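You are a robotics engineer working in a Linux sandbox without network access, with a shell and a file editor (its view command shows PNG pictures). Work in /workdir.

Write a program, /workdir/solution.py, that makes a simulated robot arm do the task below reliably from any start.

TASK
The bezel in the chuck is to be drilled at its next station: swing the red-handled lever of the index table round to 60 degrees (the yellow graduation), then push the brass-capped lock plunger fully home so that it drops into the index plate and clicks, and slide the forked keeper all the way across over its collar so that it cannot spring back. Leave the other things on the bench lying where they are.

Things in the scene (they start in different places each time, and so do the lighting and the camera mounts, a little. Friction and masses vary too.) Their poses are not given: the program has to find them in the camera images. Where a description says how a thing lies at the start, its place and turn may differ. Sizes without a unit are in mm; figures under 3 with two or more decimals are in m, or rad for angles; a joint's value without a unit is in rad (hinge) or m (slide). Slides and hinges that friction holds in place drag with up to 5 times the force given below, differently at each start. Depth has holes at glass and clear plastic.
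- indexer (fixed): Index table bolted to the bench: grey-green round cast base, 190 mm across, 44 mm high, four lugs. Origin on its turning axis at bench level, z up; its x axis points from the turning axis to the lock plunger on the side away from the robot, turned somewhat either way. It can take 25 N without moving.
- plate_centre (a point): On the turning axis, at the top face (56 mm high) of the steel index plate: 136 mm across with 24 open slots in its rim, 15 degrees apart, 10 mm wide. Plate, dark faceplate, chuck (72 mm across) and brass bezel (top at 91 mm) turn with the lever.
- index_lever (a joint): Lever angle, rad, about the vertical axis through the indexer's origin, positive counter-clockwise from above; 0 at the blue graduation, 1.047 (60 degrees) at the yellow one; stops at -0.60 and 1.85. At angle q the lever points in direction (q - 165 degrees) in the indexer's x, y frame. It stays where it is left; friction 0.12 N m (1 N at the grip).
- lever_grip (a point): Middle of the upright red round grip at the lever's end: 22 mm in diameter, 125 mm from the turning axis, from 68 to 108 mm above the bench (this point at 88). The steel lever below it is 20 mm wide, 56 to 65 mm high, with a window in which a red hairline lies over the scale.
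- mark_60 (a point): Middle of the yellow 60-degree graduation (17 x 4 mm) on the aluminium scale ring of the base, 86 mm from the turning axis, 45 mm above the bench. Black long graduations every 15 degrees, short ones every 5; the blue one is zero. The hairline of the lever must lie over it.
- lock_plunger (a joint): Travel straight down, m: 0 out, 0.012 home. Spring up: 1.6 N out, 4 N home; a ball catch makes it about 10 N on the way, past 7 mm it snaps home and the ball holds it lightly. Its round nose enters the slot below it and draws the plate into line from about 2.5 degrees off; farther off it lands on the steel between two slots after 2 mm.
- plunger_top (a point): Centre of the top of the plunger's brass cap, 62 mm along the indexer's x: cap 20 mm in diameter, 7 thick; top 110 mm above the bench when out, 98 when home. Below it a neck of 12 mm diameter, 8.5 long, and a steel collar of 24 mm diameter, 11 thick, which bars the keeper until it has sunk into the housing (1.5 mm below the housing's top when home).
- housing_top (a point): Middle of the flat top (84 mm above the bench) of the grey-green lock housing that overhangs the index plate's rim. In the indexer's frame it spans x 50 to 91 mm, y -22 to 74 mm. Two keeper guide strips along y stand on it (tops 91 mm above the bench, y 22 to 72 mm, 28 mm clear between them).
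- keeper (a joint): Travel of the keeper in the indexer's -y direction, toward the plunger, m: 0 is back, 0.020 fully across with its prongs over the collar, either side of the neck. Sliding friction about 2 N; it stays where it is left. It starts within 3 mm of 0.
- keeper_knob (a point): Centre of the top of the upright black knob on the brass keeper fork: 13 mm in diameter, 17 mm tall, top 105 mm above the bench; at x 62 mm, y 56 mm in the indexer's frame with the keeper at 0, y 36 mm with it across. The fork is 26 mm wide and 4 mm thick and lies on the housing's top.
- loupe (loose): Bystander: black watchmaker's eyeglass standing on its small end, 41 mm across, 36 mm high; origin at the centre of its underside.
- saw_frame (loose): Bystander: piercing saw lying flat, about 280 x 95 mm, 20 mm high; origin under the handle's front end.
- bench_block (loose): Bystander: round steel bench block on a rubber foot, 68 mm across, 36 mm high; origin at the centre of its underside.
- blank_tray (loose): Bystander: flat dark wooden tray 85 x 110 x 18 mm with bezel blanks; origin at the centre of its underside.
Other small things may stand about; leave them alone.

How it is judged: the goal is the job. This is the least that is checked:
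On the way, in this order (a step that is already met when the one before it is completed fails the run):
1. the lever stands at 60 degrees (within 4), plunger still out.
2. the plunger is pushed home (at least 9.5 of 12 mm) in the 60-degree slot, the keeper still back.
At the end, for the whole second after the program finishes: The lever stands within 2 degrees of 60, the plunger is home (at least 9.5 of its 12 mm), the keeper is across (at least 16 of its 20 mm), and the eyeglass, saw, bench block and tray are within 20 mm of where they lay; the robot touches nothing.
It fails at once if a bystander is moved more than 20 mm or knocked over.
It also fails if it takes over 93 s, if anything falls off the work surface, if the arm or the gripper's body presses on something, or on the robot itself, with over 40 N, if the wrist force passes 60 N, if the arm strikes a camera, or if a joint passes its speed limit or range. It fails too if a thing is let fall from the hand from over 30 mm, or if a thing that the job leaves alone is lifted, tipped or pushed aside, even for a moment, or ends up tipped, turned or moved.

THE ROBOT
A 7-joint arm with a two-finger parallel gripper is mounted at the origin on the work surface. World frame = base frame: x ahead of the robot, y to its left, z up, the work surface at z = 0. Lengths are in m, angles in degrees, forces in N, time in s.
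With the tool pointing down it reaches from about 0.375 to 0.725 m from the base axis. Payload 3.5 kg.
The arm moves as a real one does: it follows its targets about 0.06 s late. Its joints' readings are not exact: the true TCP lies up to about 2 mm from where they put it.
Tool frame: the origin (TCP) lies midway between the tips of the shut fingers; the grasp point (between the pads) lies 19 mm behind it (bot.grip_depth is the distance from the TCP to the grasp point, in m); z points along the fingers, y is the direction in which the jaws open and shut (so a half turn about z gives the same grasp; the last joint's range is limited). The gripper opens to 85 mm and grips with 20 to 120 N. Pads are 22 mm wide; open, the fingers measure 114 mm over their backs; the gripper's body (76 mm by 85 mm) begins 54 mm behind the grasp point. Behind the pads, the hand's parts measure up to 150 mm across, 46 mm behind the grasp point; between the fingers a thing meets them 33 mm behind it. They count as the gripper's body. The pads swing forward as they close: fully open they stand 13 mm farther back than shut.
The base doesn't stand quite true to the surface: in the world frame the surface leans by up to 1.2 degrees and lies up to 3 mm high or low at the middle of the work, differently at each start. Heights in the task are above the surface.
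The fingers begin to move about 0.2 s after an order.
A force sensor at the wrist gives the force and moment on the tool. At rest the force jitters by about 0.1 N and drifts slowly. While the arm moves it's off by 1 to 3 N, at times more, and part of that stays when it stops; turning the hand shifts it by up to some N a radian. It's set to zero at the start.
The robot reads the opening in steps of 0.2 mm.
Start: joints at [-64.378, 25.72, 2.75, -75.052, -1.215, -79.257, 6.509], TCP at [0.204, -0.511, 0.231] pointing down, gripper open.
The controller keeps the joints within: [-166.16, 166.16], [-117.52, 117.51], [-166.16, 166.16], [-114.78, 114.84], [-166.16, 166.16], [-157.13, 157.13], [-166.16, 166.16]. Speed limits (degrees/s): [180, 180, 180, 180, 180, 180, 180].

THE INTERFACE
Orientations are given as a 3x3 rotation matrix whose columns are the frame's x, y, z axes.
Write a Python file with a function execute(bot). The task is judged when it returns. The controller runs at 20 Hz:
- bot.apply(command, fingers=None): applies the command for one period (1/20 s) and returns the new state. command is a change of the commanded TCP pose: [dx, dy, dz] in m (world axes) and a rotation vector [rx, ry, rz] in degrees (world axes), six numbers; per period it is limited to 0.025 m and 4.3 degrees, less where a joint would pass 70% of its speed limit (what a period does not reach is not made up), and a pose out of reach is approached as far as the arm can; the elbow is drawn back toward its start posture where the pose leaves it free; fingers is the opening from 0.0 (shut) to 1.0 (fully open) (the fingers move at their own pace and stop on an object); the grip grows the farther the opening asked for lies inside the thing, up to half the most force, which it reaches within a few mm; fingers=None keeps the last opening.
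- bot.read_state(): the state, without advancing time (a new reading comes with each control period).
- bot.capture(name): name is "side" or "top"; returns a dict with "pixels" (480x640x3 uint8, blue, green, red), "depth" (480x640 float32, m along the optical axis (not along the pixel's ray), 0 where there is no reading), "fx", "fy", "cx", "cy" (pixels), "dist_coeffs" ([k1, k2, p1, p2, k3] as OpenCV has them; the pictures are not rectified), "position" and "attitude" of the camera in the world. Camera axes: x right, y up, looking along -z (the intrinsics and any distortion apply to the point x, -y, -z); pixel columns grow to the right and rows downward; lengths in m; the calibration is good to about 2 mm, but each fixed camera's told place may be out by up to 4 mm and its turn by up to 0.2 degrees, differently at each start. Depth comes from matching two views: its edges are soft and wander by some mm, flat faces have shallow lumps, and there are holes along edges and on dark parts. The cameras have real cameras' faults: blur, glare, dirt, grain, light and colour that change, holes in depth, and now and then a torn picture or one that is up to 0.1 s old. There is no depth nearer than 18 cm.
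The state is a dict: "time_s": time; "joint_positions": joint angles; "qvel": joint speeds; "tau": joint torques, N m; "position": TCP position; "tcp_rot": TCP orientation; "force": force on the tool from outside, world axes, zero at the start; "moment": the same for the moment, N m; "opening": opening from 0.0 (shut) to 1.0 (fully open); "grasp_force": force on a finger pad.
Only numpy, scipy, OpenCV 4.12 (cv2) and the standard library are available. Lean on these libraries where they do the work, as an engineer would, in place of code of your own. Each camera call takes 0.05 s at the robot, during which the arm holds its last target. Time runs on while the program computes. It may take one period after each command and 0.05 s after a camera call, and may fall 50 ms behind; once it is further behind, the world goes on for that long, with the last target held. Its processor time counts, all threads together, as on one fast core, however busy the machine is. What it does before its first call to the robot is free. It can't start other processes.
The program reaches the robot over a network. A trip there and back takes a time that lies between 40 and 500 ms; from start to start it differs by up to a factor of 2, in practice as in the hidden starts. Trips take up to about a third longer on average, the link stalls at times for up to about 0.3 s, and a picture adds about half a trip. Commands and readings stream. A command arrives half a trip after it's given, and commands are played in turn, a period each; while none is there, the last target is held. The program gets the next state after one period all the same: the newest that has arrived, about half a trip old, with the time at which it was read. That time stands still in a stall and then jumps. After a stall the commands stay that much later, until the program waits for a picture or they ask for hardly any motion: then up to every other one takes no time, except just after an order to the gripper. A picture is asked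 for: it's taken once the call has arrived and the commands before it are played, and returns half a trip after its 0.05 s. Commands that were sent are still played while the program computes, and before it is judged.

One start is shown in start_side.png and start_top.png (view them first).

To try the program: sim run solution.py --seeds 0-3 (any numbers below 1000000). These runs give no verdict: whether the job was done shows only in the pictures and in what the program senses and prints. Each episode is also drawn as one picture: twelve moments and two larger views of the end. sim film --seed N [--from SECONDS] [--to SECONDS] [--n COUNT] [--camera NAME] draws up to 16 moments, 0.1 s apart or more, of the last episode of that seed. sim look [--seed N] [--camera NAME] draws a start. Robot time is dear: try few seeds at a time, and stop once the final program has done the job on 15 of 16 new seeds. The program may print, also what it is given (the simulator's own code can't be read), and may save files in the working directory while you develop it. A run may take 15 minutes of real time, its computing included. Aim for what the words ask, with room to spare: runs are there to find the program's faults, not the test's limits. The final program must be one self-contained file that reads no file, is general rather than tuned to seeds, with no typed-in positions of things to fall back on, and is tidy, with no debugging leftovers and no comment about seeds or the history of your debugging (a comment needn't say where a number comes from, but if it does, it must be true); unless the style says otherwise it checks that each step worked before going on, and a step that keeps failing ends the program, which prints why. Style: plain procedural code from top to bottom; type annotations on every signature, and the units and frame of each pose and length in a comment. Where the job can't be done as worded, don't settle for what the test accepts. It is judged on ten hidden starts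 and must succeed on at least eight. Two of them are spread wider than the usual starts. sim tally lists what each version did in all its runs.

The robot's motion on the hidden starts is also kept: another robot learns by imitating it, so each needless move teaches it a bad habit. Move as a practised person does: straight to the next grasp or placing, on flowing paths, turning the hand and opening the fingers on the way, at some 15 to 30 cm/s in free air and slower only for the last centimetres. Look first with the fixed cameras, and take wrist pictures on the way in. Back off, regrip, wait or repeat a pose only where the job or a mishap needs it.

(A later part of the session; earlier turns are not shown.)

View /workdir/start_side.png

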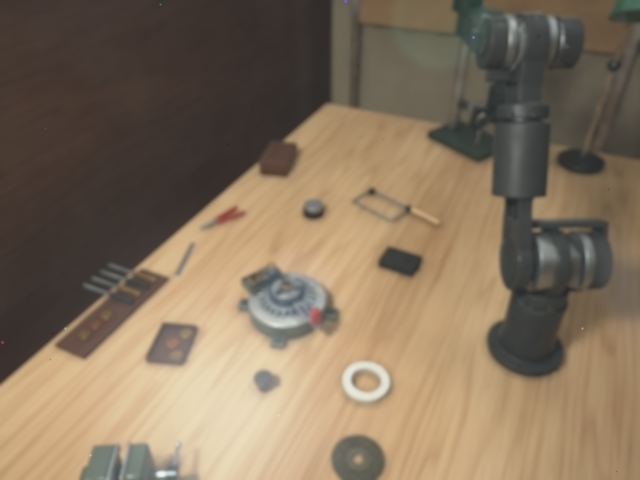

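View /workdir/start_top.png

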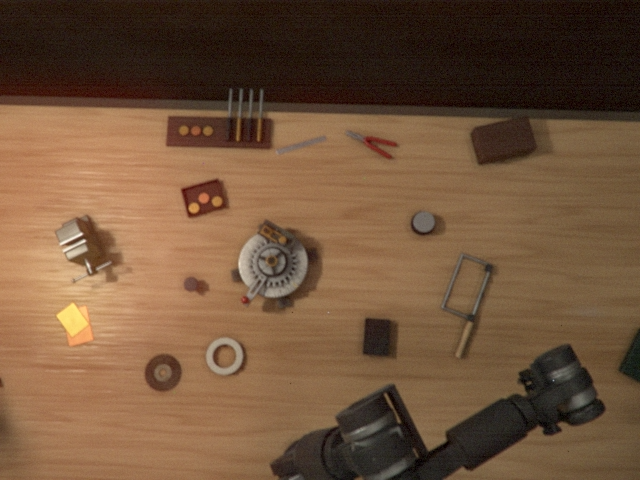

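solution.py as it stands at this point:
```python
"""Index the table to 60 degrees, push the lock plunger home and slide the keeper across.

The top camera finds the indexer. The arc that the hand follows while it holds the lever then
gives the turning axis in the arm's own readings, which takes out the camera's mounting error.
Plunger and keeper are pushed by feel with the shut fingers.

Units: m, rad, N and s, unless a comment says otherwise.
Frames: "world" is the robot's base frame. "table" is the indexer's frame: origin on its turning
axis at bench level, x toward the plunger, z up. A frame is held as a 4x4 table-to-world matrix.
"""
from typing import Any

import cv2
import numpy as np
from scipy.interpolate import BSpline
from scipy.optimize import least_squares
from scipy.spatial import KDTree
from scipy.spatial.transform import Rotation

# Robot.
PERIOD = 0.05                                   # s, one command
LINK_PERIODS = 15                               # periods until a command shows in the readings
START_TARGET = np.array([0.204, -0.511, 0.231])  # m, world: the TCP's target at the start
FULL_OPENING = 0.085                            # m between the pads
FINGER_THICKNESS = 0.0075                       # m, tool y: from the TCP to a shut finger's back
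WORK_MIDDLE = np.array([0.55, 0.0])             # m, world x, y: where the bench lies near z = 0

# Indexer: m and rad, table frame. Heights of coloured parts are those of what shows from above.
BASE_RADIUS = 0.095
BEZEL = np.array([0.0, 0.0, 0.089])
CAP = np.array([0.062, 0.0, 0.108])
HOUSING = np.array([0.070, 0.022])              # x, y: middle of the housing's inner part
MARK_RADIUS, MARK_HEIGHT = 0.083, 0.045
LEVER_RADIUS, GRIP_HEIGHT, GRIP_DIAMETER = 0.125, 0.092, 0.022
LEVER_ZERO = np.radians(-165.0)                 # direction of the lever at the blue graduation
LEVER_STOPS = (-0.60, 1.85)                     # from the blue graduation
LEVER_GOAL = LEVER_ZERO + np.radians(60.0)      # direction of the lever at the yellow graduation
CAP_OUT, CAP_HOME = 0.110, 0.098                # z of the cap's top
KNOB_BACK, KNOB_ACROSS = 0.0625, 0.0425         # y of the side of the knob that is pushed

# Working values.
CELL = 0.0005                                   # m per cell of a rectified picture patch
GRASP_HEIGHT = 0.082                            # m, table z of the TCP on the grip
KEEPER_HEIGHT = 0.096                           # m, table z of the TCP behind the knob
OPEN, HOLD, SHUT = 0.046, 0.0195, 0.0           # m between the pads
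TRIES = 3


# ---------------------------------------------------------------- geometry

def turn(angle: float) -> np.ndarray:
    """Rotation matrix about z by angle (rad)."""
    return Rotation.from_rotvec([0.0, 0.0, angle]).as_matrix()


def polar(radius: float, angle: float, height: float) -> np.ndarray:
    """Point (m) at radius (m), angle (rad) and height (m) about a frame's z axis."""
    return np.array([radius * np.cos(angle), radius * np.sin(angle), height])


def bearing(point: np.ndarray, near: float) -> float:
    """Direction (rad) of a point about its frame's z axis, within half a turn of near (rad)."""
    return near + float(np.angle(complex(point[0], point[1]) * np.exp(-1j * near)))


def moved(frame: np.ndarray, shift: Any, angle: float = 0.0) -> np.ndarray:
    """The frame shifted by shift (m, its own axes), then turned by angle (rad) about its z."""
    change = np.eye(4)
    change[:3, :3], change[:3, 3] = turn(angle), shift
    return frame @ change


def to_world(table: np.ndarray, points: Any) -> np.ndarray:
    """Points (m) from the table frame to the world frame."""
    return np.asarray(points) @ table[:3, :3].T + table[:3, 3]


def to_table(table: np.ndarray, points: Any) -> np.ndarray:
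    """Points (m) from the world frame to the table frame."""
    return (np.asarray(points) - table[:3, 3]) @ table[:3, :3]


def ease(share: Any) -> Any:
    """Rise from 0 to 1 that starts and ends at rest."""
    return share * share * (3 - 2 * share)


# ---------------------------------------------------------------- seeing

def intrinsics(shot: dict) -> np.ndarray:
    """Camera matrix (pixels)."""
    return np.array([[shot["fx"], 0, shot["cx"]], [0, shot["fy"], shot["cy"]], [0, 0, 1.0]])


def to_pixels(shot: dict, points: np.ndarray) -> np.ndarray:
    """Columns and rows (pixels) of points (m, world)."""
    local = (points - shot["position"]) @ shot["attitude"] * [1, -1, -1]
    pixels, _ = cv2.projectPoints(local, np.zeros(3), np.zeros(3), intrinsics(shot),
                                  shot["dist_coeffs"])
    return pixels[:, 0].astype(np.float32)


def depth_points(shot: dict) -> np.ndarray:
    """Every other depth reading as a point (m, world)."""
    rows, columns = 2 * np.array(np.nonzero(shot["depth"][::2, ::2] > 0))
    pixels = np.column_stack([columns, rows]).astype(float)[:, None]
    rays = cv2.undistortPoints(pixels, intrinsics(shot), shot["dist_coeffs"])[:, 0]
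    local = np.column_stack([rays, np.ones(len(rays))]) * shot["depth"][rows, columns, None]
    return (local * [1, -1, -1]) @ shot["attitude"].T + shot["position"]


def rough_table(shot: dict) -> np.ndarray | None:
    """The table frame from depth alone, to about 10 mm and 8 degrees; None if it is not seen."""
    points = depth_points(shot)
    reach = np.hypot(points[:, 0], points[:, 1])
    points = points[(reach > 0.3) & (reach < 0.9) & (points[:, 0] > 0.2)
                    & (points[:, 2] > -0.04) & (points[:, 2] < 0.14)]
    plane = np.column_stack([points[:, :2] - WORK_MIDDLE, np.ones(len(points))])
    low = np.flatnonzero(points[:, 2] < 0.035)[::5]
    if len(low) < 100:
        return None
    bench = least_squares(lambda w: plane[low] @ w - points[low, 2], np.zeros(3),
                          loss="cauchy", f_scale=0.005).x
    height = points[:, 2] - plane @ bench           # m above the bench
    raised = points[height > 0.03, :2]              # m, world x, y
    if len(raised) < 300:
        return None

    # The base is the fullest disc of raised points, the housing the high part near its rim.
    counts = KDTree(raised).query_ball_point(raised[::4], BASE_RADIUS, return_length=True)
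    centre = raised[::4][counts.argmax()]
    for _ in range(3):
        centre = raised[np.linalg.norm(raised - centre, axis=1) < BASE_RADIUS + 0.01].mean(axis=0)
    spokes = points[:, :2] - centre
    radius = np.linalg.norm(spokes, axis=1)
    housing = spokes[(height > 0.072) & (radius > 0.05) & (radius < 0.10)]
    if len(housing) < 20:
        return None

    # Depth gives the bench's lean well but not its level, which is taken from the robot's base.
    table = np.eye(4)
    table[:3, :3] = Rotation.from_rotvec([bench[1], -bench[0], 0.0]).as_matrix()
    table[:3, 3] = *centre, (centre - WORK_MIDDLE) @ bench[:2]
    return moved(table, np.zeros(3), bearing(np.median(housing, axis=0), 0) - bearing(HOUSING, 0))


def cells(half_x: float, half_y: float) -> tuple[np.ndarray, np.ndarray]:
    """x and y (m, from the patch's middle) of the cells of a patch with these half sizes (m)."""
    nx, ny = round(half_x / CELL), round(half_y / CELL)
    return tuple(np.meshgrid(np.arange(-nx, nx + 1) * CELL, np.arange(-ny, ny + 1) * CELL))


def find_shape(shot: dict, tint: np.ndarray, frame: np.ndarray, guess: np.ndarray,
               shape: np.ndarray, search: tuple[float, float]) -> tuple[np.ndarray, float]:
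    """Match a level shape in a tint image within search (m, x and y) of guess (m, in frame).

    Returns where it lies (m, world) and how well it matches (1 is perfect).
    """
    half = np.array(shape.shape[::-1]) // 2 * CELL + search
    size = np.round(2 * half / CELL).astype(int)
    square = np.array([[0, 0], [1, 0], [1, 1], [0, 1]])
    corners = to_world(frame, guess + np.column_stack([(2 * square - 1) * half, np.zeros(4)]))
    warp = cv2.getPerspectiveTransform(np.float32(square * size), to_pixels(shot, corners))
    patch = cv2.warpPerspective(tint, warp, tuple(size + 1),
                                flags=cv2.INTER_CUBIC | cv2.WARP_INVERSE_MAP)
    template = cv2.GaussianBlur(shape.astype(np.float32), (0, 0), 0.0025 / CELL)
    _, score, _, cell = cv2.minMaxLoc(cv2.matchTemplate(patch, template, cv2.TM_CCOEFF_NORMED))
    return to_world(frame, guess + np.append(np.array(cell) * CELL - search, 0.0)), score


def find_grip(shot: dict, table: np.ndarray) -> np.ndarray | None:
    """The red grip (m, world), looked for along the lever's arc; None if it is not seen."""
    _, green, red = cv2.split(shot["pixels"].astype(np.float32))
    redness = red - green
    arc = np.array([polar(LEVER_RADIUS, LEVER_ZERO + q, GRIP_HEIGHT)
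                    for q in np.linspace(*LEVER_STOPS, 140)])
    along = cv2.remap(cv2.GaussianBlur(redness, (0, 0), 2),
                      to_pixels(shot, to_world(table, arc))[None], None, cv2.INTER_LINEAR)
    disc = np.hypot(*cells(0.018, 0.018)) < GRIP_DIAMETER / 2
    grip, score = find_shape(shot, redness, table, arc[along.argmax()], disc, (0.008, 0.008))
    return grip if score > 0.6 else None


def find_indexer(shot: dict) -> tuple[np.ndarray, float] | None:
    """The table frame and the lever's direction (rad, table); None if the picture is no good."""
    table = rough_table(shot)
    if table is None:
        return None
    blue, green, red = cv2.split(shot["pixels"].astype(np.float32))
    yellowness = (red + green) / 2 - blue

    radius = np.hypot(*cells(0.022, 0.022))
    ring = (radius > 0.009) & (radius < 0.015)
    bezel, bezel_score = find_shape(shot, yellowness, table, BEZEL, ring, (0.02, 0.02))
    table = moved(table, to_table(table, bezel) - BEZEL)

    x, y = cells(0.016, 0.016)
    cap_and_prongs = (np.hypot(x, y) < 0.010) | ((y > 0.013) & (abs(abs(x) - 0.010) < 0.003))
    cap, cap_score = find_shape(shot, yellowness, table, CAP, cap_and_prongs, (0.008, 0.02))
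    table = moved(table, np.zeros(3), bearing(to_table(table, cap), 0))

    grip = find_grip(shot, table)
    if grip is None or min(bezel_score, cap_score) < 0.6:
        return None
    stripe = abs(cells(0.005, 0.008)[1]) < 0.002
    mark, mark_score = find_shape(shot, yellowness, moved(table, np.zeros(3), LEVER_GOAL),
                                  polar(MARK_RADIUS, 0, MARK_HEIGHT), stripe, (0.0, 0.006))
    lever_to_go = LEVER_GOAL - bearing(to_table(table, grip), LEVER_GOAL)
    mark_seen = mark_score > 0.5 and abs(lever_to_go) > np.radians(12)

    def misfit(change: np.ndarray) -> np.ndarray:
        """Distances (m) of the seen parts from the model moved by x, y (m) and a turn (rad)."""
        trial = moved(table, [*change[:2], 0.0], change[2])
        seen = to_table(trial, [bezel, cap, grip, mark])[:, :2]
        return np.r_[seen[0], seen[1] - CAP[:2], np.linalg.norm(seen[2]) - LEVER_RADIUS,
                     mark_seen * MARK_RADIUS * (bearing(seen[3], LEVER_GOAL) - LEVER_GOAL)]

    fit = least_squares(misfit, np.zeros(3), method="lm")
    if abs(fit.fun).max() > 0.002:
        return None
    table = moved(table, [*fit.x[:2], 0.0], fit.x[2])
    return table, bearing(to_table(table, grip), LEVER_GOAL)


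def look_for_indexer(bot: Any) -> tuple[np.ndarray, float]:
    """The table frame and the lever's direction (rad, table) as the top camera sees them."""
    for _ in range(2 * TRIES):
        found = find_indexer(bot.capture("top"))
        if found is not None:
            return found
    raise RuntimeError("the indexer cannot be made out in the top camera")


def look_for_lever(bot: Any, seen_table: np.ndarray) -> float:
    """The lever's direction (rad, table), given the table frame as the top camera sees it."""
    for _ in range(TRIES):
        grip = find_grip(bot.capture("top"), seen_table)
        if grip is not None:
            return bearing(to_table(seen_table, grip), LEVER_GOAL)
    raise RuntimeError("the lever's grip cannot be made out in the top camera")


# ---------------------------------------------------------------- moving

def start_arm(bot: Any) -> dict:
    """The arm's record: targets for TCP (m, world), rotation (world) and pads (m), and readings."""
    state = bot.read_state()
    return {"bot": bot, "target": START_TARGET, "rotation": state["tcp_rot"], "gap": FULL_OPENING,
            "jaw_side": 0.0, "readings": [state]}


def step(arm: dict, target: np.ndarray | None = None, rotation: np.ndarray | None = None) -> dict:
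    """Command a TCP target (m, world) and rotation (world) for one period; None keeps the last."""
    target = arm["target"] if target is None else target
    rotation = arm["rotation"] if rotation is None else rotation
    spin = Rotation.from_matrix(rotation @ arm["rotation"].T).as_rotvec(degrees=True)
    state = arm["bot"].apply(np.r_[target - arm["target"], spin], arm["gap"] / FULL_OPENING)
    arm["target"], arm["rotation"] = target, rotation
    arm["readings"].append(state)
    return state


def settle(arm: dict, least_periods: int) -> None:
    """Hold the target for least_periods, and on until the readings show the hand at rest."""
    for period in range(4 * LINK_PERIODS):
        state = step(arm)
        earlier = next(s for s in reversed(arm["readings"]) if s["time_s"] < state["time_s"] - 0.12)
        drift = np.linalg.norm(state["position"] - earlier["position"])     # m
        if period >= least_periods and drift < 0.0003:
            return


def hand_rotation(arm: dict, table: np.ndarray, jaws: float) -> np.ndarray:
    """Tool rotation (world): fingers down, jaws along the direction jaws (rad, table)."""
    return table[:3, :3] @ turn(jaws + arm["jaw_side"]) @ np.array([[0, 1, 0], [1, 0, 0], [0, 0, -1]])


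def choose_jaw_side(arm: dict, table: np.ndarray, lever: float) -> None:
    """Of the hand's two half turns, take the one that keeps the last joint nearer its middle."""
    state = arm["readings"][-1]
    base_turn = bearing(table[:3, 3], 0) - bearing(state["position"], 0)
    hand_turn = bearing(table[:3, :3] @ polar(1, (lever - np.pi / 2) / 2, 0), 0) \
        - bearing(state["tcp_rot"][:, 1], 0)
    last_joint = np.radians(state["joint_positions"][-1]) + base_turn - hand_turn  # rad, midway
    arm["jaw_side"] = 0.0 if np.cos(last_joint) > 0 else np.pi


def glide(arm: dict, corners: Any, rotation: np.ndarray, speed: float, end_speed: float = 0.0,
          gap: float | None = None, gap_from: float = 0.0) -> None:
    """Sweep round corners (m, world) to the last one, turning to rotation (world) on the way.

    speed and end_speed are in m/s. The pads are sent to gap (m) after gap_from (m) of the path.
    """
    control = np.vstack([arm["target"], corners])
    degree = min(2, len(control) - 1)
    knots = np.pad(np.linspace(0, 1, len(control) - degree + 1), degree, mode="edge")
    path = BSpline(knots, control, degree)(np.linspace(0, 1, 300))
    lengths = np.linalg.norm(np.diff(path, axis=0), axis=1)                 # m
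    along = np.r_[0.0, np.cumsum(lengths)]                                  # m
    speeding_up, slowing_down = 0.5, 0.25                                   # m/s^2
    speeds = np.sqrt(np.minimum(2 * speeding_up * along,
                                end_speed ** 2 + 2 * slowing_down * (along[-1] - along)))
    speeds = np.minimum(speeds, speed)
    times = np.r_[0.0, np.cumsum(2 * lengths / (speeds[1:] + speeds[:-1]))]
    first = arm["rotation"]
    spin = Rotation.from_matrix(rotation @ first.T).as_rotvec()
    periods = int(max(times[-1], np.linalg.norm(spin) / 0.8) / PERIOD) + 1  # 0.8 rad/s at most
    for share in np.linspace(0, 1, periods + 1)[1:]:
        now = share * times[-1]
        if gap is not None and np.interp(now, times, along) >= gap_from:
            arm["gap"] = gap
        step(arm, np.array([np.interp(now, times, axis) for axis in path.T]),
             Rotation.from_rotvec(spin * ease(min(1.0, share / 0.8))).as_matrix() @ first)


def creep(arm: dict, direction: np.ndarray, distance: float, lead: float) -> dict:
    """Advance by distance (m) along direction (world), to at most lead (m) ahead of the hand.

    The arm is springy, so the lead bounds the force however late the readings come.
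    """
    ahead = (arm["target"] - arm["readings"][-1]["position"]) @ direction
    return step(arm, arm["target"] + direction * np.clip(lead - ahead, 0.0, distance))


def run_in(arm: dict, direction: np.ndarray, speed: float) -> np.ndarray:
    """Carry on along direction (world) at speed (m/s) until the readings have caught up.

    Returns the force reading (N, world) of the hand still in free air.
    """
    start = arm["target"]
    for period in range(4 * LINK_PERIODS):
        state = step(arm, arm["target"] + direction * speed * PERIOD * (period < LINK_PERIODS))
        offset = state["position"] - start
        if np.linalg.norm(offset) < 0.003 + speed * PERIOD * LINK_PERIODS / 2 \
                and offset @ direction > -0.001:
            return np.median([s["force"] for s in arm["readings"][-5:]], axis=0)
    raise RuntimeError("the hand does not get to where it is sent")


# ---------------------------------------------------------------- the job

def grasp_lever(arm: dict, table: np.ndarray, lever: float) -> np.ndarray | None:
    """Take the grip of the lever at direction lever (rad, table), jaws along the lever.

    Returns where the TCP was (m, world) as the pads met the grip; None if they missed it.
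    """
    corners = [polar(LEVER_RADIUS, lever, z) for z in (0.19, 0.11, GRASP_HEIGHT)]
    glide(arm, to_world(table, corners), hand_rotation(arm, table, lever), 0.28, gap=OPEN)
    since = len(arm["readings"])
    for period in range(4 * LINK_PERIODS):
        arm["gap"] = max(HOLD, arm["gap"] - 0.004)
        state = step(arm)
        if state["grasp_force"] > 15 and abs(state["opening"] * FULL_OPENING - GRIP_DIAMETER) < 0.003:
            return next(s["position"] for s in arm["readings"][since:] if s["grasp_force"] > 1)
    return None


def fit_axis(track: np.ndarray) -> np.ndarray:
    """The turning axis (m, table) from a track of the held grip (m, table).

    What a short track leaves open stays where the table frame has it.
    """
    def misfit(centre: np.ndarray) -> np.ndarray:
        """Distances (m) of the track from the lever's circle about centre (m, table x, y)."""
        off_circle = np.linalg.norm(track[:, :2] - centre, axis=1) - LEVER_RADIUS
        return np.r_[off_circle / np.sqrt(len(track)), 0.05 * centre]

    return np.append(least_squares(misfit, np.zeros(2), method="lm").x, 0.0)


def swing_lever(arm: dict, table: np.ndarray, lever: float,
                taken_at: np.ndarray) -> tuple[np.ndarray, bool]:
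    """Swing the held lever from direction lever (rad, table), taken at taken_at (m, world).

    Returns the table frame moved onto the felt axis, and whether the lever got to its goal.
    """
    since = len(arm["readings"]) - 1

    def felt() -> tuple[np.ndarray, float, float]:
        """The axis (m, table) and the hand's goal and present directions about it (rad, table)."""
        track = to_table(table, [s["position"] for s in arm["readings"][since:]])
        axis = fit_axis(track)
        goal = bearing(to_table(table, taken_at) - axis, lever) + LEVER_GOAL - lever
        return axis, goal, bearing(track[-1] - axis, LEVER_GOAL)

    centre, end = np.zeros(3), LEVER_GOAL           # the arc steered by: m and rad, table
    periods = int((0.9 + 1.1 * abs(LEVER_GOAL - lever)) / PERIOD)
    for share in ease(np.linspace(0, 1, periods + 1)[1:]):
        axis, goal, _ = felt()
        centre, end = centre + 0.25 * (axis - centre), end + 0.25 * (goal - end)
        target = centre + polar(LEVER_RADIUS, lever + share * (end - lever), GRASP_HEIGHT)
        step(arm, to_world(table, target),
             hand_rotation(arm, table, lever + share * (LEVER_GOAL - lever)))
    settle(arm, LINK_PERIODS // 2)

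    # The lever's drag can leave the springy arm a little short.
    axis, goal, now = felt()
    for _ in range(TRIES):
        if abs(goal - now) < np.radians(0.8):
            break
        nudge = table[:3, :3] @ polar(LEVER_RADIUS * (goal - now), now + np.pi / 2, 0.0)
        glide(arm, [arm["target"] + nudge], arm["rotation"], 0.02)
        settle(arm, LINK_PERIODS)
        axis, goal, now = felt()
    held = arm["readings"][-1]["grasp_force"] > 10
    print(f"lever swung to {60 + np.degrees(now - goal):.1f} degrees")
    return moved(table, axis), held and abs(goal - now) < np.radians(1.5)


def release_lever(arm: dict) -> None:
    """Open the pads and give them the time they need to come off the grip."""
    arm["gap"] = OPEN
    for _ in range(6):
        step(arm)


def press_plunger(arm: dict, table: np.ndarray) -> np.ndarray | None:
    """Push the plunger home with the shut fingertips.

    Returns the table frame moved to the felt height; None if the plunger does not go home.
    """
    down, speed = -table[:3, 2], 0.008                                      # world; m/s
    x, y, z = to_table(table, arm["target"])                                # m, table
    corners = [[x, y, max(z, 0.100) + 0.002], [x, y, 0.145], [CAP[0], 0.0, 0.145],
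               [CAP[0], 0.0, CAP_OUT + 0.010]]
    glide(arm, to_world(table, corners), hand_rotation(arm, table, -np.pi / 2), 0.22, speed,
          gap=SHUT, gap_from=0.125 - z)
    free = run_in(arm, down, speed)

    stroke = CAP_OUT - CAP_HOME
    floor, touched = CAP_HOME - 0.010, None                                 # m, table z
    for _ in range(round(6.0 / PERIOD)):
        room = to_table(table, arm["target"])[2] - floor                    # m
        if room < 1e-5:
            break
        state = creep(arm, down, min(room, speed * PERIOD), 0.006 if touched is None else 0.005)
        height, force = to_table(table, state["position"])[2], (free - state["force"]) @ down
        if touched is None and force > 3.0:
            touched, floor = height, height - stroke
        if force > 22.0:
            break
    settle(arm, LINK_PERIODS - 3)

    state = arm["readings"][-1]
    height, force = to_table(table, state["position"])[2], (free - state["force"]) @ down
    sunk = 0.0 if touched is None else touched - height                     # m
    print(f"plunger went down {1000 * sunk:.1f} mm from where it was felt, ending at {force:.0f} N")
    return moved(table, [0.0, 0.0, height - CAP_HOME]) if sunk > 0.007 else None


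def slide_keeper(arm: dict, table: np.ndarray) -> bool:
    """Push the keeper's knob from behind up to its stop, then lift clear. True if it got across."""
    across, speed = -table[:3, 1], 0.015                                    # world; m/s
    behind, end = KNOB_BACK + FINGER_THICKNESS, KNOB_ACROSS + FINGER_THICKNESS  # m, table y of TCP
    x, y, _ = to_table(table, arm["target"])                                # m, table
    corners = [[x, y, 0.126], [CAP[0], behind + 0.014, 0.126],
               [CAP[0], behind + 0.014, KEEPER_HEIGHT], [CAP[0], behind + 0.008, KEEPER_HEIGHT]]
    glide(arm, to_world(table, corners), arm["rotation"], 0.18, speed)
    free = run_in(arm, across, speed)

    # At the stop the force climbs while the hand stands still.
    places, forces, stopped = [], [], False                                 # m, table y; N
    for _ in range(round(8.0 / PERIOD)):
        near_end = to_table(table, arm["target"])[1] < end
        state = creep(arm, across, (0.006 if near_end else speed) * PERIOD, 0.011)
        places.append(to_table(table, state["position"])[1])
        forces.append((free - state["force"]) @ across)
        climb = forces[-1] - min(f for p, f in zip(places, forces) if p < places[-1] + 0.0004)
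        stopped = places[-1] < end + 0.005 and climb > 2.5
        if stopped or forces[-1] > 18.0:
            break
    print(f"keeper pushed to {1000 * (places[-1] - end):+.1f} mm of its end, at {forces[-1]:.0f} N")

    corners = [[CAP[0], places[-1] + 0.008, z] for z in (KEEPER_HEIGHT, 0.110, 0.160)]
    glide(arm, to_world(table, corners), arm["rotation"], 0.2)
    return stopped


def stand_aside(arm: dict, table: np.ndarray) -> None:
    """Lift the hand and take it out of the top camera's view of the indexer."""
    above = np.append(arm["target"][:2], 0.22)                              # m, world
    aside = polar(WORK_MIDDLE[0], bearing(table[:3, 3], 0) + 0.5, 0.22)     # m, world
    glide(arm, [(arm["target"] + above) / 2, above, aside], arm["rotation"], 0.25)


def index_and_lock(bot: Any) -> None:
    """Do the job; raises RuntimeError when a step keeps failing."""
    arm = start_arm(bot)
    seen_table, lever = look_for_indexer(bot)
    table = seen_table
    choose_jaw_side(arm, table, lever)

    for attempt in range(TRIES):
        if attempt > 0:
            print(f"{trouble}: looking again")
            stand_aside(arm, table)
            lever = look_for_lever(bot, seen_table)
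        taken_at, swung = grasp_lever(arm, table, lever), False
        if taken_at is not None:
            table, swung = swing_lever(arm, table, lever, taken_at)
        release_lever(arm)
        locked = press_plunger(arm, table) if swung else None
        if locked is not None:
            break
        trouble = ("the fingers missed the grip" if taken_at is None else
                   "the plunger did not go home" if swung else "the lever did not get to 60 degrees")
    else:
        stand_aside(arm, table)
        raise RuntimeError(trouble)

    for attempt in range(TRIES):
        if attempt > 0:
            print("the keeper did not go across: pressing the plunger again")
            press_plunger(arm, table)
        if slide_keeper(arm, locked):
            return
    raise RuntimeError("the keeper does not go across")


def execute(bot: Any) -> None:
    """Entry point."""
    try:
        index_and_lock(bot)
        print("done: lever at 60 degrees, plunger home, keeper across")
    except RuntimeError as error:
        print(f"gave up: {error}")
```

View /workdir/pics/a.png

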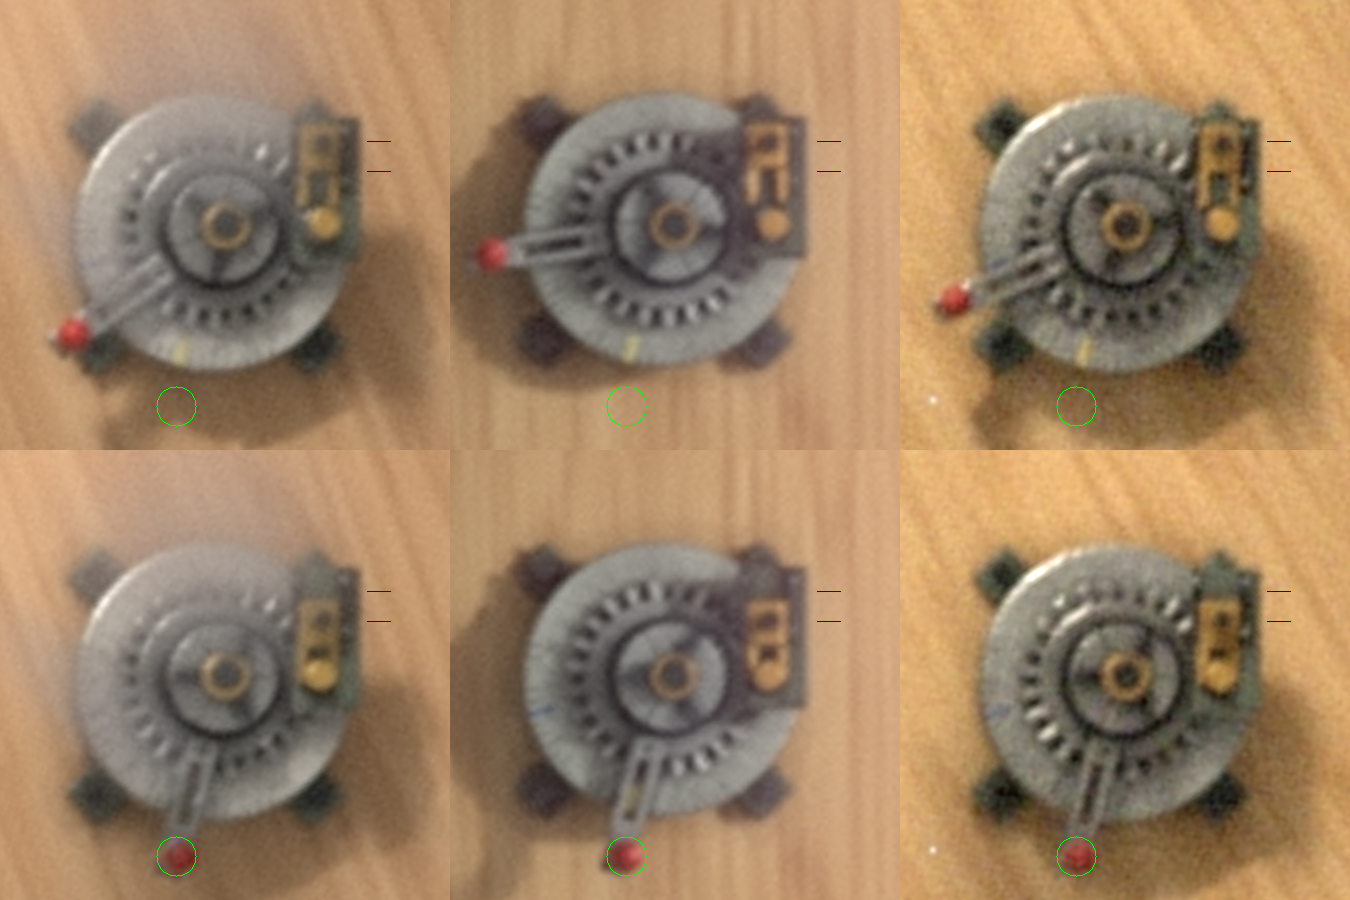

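```bash
cd /workdir; python3 - <<'E'
s=open('solution.py').read()
def rep(a,b):
    global s
    assert s.count(a)==1,a
    s=s.replace(a,b)
rep('''The top camera finds the indexer. The arc that the hand follows while it holds the lever then
gives the turning axis in the arm's own readings, which takes out the camera's mounting error.
Plunger and keeper are pushed by feel with the shut fingers.''','''The top camera finds the indexer and the side camera steadies its place. The arc that the hand
follows while it holds the lever then gives the turning axis in the arm's own readings, which takes
out the cameras' mounting errors. Plunger and keeper are pushed by feel with the shut fingers.''')
rep("FINGER_THICKNESS = 0.0075                       # m, tool y: from the TCP to a shut finger's back","FINGER_BACK = 0.0115                            # m, tool y: where a shut finger meets the knob")
s=s.replace('FINGER_THICKNESS','FINGER_BACK')
rep("LEVER_RADIUS, GRIP_HEIGHT, GRIP_DIAMETER = 0.125, 0.092, 0.022","LEVER_RADIUS, GRIP_HEIGHT, GRIP_DIAMETER = 0.125, 0.101, 0.022\nGRIP_MIDDLE = 0.088                             # z of the grip's middle, as seen from the side")
rep("OPEN, HOLD, SHUT = 0.046, 0.0195, 0.0           # m between the pads","OPEN, NEAR, HOLD, SHUT = 0.050, 0.036, 0.020, 0.0  # m between the pads")
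rep('''def look_for_lever(''','''def weigh_in_side_view(shot: dict, table: np.ndarray, lever: float) -> np.ndarray:
    """The table frame moved partway to where the side camera sees the grip, if it does see it.

    lever is the lever's direction (rad, table). The two cameras are trusted about equally.
    """
    grip = to_world(table, polar(LEVER_RADIUS, lever, GRIP_MIDDLE))
    blue, green, red = cv2.split(shot["pixels"].astype(np.float32))
    redness = cv2.GaussianBlur(red - 2 * green + blue, (0, 0), 2)           # about zero on wood
    window = cv2.getRectSubPix(redness, (33, 33), to_pixels(shot, grip[None])[0].tolist())
    contrast = window.max() - np.median(window)
    if contrast < 10:
        return table
    row, column = center_of_mass(np.maximum(window - window.max() + contrast / 2, 0))
    pixel_size = np.linalg.norm(grip - shot["position"]) / shot["fx"]       # m
    offset = np.array([column - 16, 16 - row]) * pixel_size                 # m, camera x, y
    if np.linalg.norm(offset) > 0.02:
        return table
    view = shot["attitude"][:, :2].T
    doubt = np.diag([0.004, 0.004, 0.002]) ** 2                             # m^2, world
    shift = doubt @ view.T @ np.linalg.solve(view @ doubt @ view.T + 0.004 ** 2 * np.eye(2), offset)
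    return moved(table, shift @ table[:3, :3])


def look_for_lever(''')
rep("from scipy.optimize","from scipy.ndimage import center_of_mass\nfrom scipy.optimize")
rep("    periods = int(max(times[-1], np.linalg.norm(spin) / 0.8) / PERIOD) + 1  # 0.8 rad/s at most","    turning_time = np.linalg.norm(spin) / 0.7                               # s, at 0.7 rad/s\n    periods = int(max(times[-1], turning_time) / PERIOD) + 1")
a=s.index("    since = len(arm[\"readings\"])\n"); b=s.index("def fit_axis")
s=s[:a]+'''    outward = table[:3, :3] @ polar(1, lever, 0)                            # world
    free, taken_at = arm["readings"][-1]["force"], None                     # N, world; m, world
    state = arm["readings"][-1]
    for _ in range(5 * LINK_PERIODS):
        gap = state["opening"] * FULL_OPENING                               # m
        centring = 0.0                                                      # m, along outward
        if gap > OPEN - 0.003:
            free = state["force"]
        elif state["grasp_force"] > 1:
            taken_at = state["position"] if taken_at is None else taken_at
            if state["grasp_force"] > 15 and abs(gap - GRIP_DIAMETER) < 0.003 and arm["gap"] <= HOLD:
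                return taken_at
            # One pad touches first: give way to the side it is pushed to, by half the slack.
            slack = max(gap - GRIP_DIAMETER, 0.0) * np.sign((state["force"] - free) @ outward)
            centring = (state["position"] - arm["target"]) @ outward - slack / 2
        closing = 0.004 if arm["gap"] > NEAR + 0.002 else 0.0006 if taken_at is None else 0.0012
        arm["gap"] = max(HOLD, arm["gap"] - closing)
        state = step(arm, arm["target"] + outward * np.clip(centring, -0.0015, 0.0015))
    return None


'''+s[b:]
s=s.replace("@ outward - slack / 2","@ outward + slack / 2")
rep("    centre, end = np.zeros(3), LEVER_GOAL           # the arc steered by: m and rad, table","    # The arc steered by (m and rad, table) starts at the present target and drifts to the felt one.\n    centre = to_table(table, arm[\"target\"]) - polar(LEVER_RADIUS, lever, GRASP_HEIGHT)\n    end = LEVER_GOAL")
rep("[x, y, 0.145], [CAP[0], 0.0, 0.145],","[x, y, 0.14], [CAP[0], 0.0, 0.14],")
a=s.index("    stroke = CAP_OUT - CAP_HOME"); b=s.index("def slide_keeper")
s=s[:a]+'''    # The cap is first felt up to 2 mm into its stroke; the push ends a stroke below that.
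    floor, touched, sunk = CAP_HOME - 0.010, None, 0.0                      # m, table z
    for _ in range(round(6.0 / PERIOD)):
        room = to_table(table, arm["target"])[2] - floor                    # m
        state = creep(arm, down, np.clip(room, 0.0, speed * PERIOD), 0.006)
        height, force = to_table(table, state["position"])[2], (free - state["force"]) @ down
        if touched is None and force > 3.0:
            touched, floor = height, height - (CAP_OUT - CAP_HOME)
        sunk = 0.0 if touched is None else touched - height
        if sunk > 0.0098 or force > 22.0:
            break
    print(f"plunger went down {1000 * sunk:.1f} mm from where it was felt, ending at {force:.0f} N")
    return moved(table, [0.0, 0.0, height - CAP_HOME]) if sunk > 0.007 else None


'''+s[b:]
rep("* PERIOD, 0.011)","* PERIOD, 0.012)")
rep("places[-1] < end + 0.005","places[-1] < end + 0.004")
rep("    table = seen_table\n","    table = weigh_in_side_view(bot.capture(\"side\"), seen_table, lever)\n")
rep('''            lever = look_for_lever(bot, seen_table)
''','''            before, lever = lever, look_for_lever(bot, seen_table)
            if taken_at is None and abs(lever - before) > np.radians(0.5):
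                # The pads' edges squeezed the grip out, so it lies farther that way than seen.
                table = moved(table, polar(0.006, lever + np.sign(lever - before) * np.pi / 2, 0))
''')
open('solution.py','w').write(s)
h=open('harness.txt').read()
h=h.replace("('look_for_indexer',","('look_for_indexer','weigh_in_side_view',").replace("        stand_aside(arm,T)","        print('side shift',(to_table(T,_G['weigh_in_side_view'][0][:3,3])*1e3).round(1),'q7',np.round([f([s['joint_positions'][6] for s in _G['log']]) for f in (min,max)]),'peaks',{t:round(max(np.linalg.norm(s['force']) for s in _G['log'] if s['tag']==t)) for t in dict.fromkeys(s['tag'] for s in _G['log'])})\n        stand_aside(arm,T)")
open('harness.txt','w').write(h)
E
(cat solution.py; echo PRESHOT=True; cat harness.txt) > dbg.py; sim run dbg.py --seeds 1-5
```

```text
seed 1: ran (23.96 s, 0.06 s of it while the program computed)
  peaks (forces smoothed over 0.04 s; joint_speed as a share of its limit): {'wrist_N': 16.47, 'joint_speed': 0.33}
  printed:
    lever swung to 59.9 degrees
    plunger went down 10.1 mm from where it was felt, ending at 2 N
    keeper pushed to +0.6 mm of its end, at 6 N
    done: lever at 60 degrees, plunger home, keeper across
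    t_end 19.7333 origin [ 0.587  0.045 -0.001] yaw -1.2 q0 -6.2 felt [array([ 3.4, -9.8,  1.8])] pics 3
    side shift [ 1.  -1.   0.5] q7 [ 7. 97.] peaks {'grasp_lever': 8, 'swing_lever': 17, 'release_lever': 11, 'press_plunger': 14, 'slide_keeper': 13}
    pre 60.11
    post 60.11
    data/r_951799.pkl
seed 2: ran (22.77 s, 0.07 s of it while the program computed)
  peaks (forces smoothed over 0.04 s; joint_speed as a share of its limit): {'wrist_N': 19.46, 'joint_speed': 0.32}
  printed:
    lever swung to 60.0 degrees
    plunger went down 10.0 mm from where it was felt, ending at 1 N
    keeper pushed to -0.5 mm of its end, at 11 N
    done: lever at 60 degrees, plunger home, keeper across
    t_end 18.7167 origin [0.57  0.005 0.   ] yaw -30.3 q0 8.1 felt [array([-3.5, -5. ,  1.5])] pics 3
    side shift [ 0.   1.9 -0.4] q7 [  7. 110.] peaks {'grasp_lever': 19, 'swing_lever': 13, 'release_lever': 9, 'press_plunger': 14, 'slide_keeper': 17}
    pre 60.77
    post 60.55
    data/r_761707.pkl
seed 3: ran (23.32 s, 0.06 s of it while the program computed)
  peaks (forces smoothed over 0.04 s; joint_speed as a share of its limit): {'wrist_N': 17.34, 'joint_speed': 0.31}
  printed:
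    lever swung to 60.0 degrees
    plunger went down 9.8 mm from where it was felt, ending at 0 N
    keeper pushed to +0.2 mm of its end, at 8 N
    done: lever at 60 degrees, plunger home, keeper across
    t_end 19.3833 origin [ 0.621 -0.005  0.001] yaw -3.3 q0 -18.7 felt [array([0.3, 1.8, 0.4])] pics 3
    side shift [ 0.2  1.4 -0.4] q7 [  7. 109.] peaks {'grasp_lever': 7, 'swing_lever': 16, 'release_lever': 6, 'press_plunger': 11, 'slide_keeper': 10}
    pre 59.93
    post 59.93
    data/r_7136.pkl
seed 4: ran (24.1 s, 0.06 s of it while the program computed)
  peaks (forces smoothed over 0.04 s; joint_speed as a share of its limit): {'wrist_N': 14.63, 'joint_speed': 0.28}
  printed:
    lever swung to 59.6 degrees
    plunger went down 10.1 mm from where it was felt, ending at -1 N
    keeper pushed to +0.4 mm of its end, at 10 N
    done: lever at 60 degrees, plunger home, keeper across
    t_end 19.825 origin [ 0.594  0.112 -0.001] yaw -14.4 q0 9.1 felt [array([3.6, 0.9, 5.1])] pics 3
    side shift [ 1.7  2.2 -0.2] q7 [  7. 103.] peaks {'grasp_lever': 8, 'swing_lever': 8, 'release_lever': 7, 'press_plunger': 12, 'slide_keeper': 15}
    pre 60.05
    post 60.05
    data/r_684059.pkl
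seed 5: ran (23.32 s)
  peaks (forces smoothed over 0.04 s; joint_speed as a share of its limit): {'wrist_N': 15.7, 'joint_speed': 0.39}
  printed:
    lever swung to 59.6 degrees
    plunger went down 9.9 mm from where it was felt, ending at -0 N
    keeper pushed to +0.5 mm of its end, at 7 N
    done: lever at 60 degrees, plunger home, keeper across
    t_end 19.1167 origin [ 0.64  -0.06  -0.001] yaw -20.3 q0 -20.8 felt [array([ 2.1, -1.1,  1.8])] pics 3
    side shift [ 0.5  1.2 -0.2] q7 [  7. 124.] peaks {'grasp_lever': 13, 'swing_lever': 16, 'release_lever': 6, 'press_plunger': 11, 'slide_keeper': 9}
    pre 59.64
    post 59.70
    data/r_554368.pkl
seed 1 drawn, picture: /workdir/pics/film_15_1.png
seed 2 drawn, picture: /workdir/pics/film_15_2.png
seed 3 drawn, picture: /workdir/pics/film_15_3.png
seed 4 drawn, picture: /workdir/pics/film_15_4.png
seed 5 drawn, picture: /workdir/pics/film_15_5.png
5 run
```

```bash
cd /workdir; mk(){ (cat solution.py; echo PRESHOT=False; echo "$2"; cat harness.txt) > $1; }
mk inj_a.py '
_l=look_for_indexer
def look_for_indexer(b):
    T,l=_l(b); return T,l
_s=swing_lever;_n=[0]
def swing_lever(arm,t,l,p):
    global LEVER_GOAL
    _n[0]+=1; g=LEVER_GOAL
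    if _n[0]==1: LEVER_GOAL=g-np.radians(5)
    r=_s(arm,t,l,p); LEVER_GOAL=g; return r
'
mk inj_b.py '
_w=weigh_in_side_view
def weigh_in_side_view(s,t,l): return moved(_w(s,t,l),polar(.0135,l+np.pi/2,0))
'
mk inj_c.py '
_w=weigh_in_side_view
def weigh_in_side_view(s,t,l): return moved(_w(s,t,l),polar(-.009,l,0))
'
for k in a b c; do sim run inj_$k.py --seeds 3; done; sim film --seed 2 --from 3 --to 19 --n 16
```

```text
seed 3: stopped at 6.12 s: the program stopped with an error, or used up its computing time (6.12 s)
  peaks (forces smoothed over 0.04 s; joint_speed as a share of its limit): {'wrist_N': 2.52, 'joint_speed': 0.31}
  printed:
    Traceback (most recent call last):
      File "/workdir/inj_a.py", line 604, in execute
        _execute(_B(bot))
        ~~~~~~~~^^^^^^^^^
      File "/workdir/inj_a.py", line 560, in execute
        index_and_lock(bot)
        ~~~~~~~~~~~~~~^^^^^
      File "/workdir/inj_a.py", line 537, in index_and_lock
        table, swung = swing_lever(arm, table, lever, taken_at)
                       ~~~~~~~~~~~^^^^^^^^^^^^^^^^^^^^^^^^^^^^^
      File "/workdir/inj_a.py", line 591, in g
        r=f(*a,**k); _G.setdefault(name,[]).append(r); return r
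      File "/workdir/inj_a.py", line 572, in swing_lever
        _n[0]+=1; g=LEVER_GOAL
        ^^^^^^^^
    TypeError: can only concatenate str (not "int") to str
    data/r_7136.pkl
seed 3 drawn, picture: /workdir/pics/film_16_3.png
1 run
seed 3: ran (22.88 s)
  peaks (forces smoothed over 0.04 s; joint_speed as a share of its limit): {'wrist_N': 11.75, 'joint_speed': 0.31}
  printed:
    lever swung to 59.6 degrees
    plunger went down 10.0 mm from where it was felt, ending at 0 N
    keeper pushed to +0.6 mm of its end, at 8 N
    done: lever at 60 degrees, plunger home, keeper across
    t_end 18.9167 origin [ 0.621 -0.005  0.001] yaw -3.3 q0 -18.7 felt [array([-0.2,  1.5,  0.1])] pics 2
    side shift [ -0.6 -12.1  -0.4] q7 [  7. 107.] peaks {'grasp_lever': 7, 'swing_lever': 12, 'release_lever': 7, 'press_plunger': 12, 'slide_keeper': 11}
    post 59.42
    data/r_7136.pkl
seed 3 drawn, picture: /workdir/pics/film_17_3.png
1 run
seed 3: ran (22.6 s)
  peaks (forces smoothed over 0.04 s; joint_speed as a share of its limit): {'wrist_N': 21.09, 'joint_speed': 0.31}
  printed:
    lever swung to 59.9 degrees
    plunger went down 10.1 mm from where it was felt, ending at 1 N
    keeper pushed to +0.4 mm of its end, at 8 N
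    done: lever at 60 degrees, plunger home, keeper across
    t_end 18.6167 origin [ 0.621 -0.005  0.001] yaw -3.3 q0 -18.7 felt [array([0.4, 1.7, 0. ])] pics 2
    side shift [ 9.2  0.8 -0.4] q7 [  7. 109.] peaks {'grasp_lever': 21, 'swing_lever': 10, 'release_lever': 7, 'press_plunger': 12, 'slide_keeper': 11}
    post 60.21
    data/r_7136.pkl
seed 3 drawn, picture: /workdir/pics/film_18_3.png
1 run
picture: /workdir/pics/part_0_2.png
```

```bash
cd /workdir; sed -i 's/_n\[0\]/_cnt[0]/g; s/;_n=\[0\]/;_cnt=[0]/' inj_a.py; sed -i 's/polar(.0135/polar(.018/' inj_b.py; for k in a b; do sim run inj_$k.py --seeds 3; cp data/r_7136.pkl data/inj_$k.pkl; done
```

View /workdir/pics/part_0_2.png

```text
seed 3: ran (35.88 s)
  peaks (forces smoothed over 0.04 s; joint_speed as a share of its limit): {'wrist_N': 31.21, 'joint_speed': 0.31}
  printed:
    lever swung to 60.0 degrees
    plunger went down 0.8 mm from where it was felt, ending at 22 N
    the plunger did not go home: looking again
    lever swung to 60.2 degrees
    plunger went down 9.9 mm from where it was felt, ending at 0 N
    keeper pushed to +0.2 mm of its end, at 8 N
    done: lever at 60 degrees, plunger home, keeper across
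    t_end 31.9417 origin [ 0.621 -0.005  0.001] yaw -3.3 q0 -18.7 felt [array([0.2, 1.8, 0.2])] pics 3
    side shift [ 0.2  1.4 -0.4] q7 [  7. 109.] peaks {'grasp_lever': 6, 'swing_lever': 17, 'release_lever': 6, 'press_plunger': 22, 'stand_aside': 32, 'slide_keeper': 10}
    post 59.93
    data/r_7136.pkl
seed 3 drawn, picture: /workdir/pics/film_19_3.png
1 run
seed 3: stopped at 27.97 s: the program stopped with an error, or used up its computing time (27.97 s)
  peaks (forces smoothed over 0.04 s; joint_speed as a share of its limit): {'wrist_N': 3.56, 'joint_speed': 0.31}
  printed:
    /workdir/inj_b.py:329: RuntimeWarning: invalid value encountered in divide
      times = np.r_[0.0, np.cumsum(2 * lengths / (speeds[1:] + speeds[:-1]))]
    Traceback (most recent call last):
      File "/workdir/inj_b.py", line 601, in execute
        stand_aside(arm,T)
        ~~~~~~~~~~~^^^^^^^
      File "/workdir/inj_b.py", line 584, in g
        r=f(*a,**k); _G.setdefault(name,[]).append(r); return r
      File "/workdir/inj_b.py", line 517, in stand_aside
        glide(arm, [(arm["target"] + above) / 2, above, aside], arm["rotation"], 0.25)
        ~~~~~^^^^^^^^^^^^^^^^^^^^^^^^^^^^^^^^^^^^^^^^^^^^^^^^^^^^^^^^^^^^^^^^^^^^^^^^^
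      File "/workdir/inj_b.py", line 333, in glide
        periods = int(max(times[-1], turning_time) / PERIOD) + 1
                  ~~~^^^^^^^^^^^^^^^^^^^^^^^^^^^^^^^^^^^^^^^
    ValueError: cannot convert float NaN to integer
    the fingers missed the grip: looking again
    the fingers missed the grip: looking again
    gave up: the fingers missed the grip
    t_end 27.8667 origin [ 0.621 -0.005  0.001] yaw -3.3 q0 -18.7 felt [] pics 4
    side shift [ -0.9 -16.6  -0.4] q7 [  7. 132.] peaks {'grasp_lever': 7, 'release_lever': 1, 'stand_aside': 6}
    data/r_7136.pkl
seed 3 drawn, picture: /workdir/pics/film_20_3.png
1 run
```

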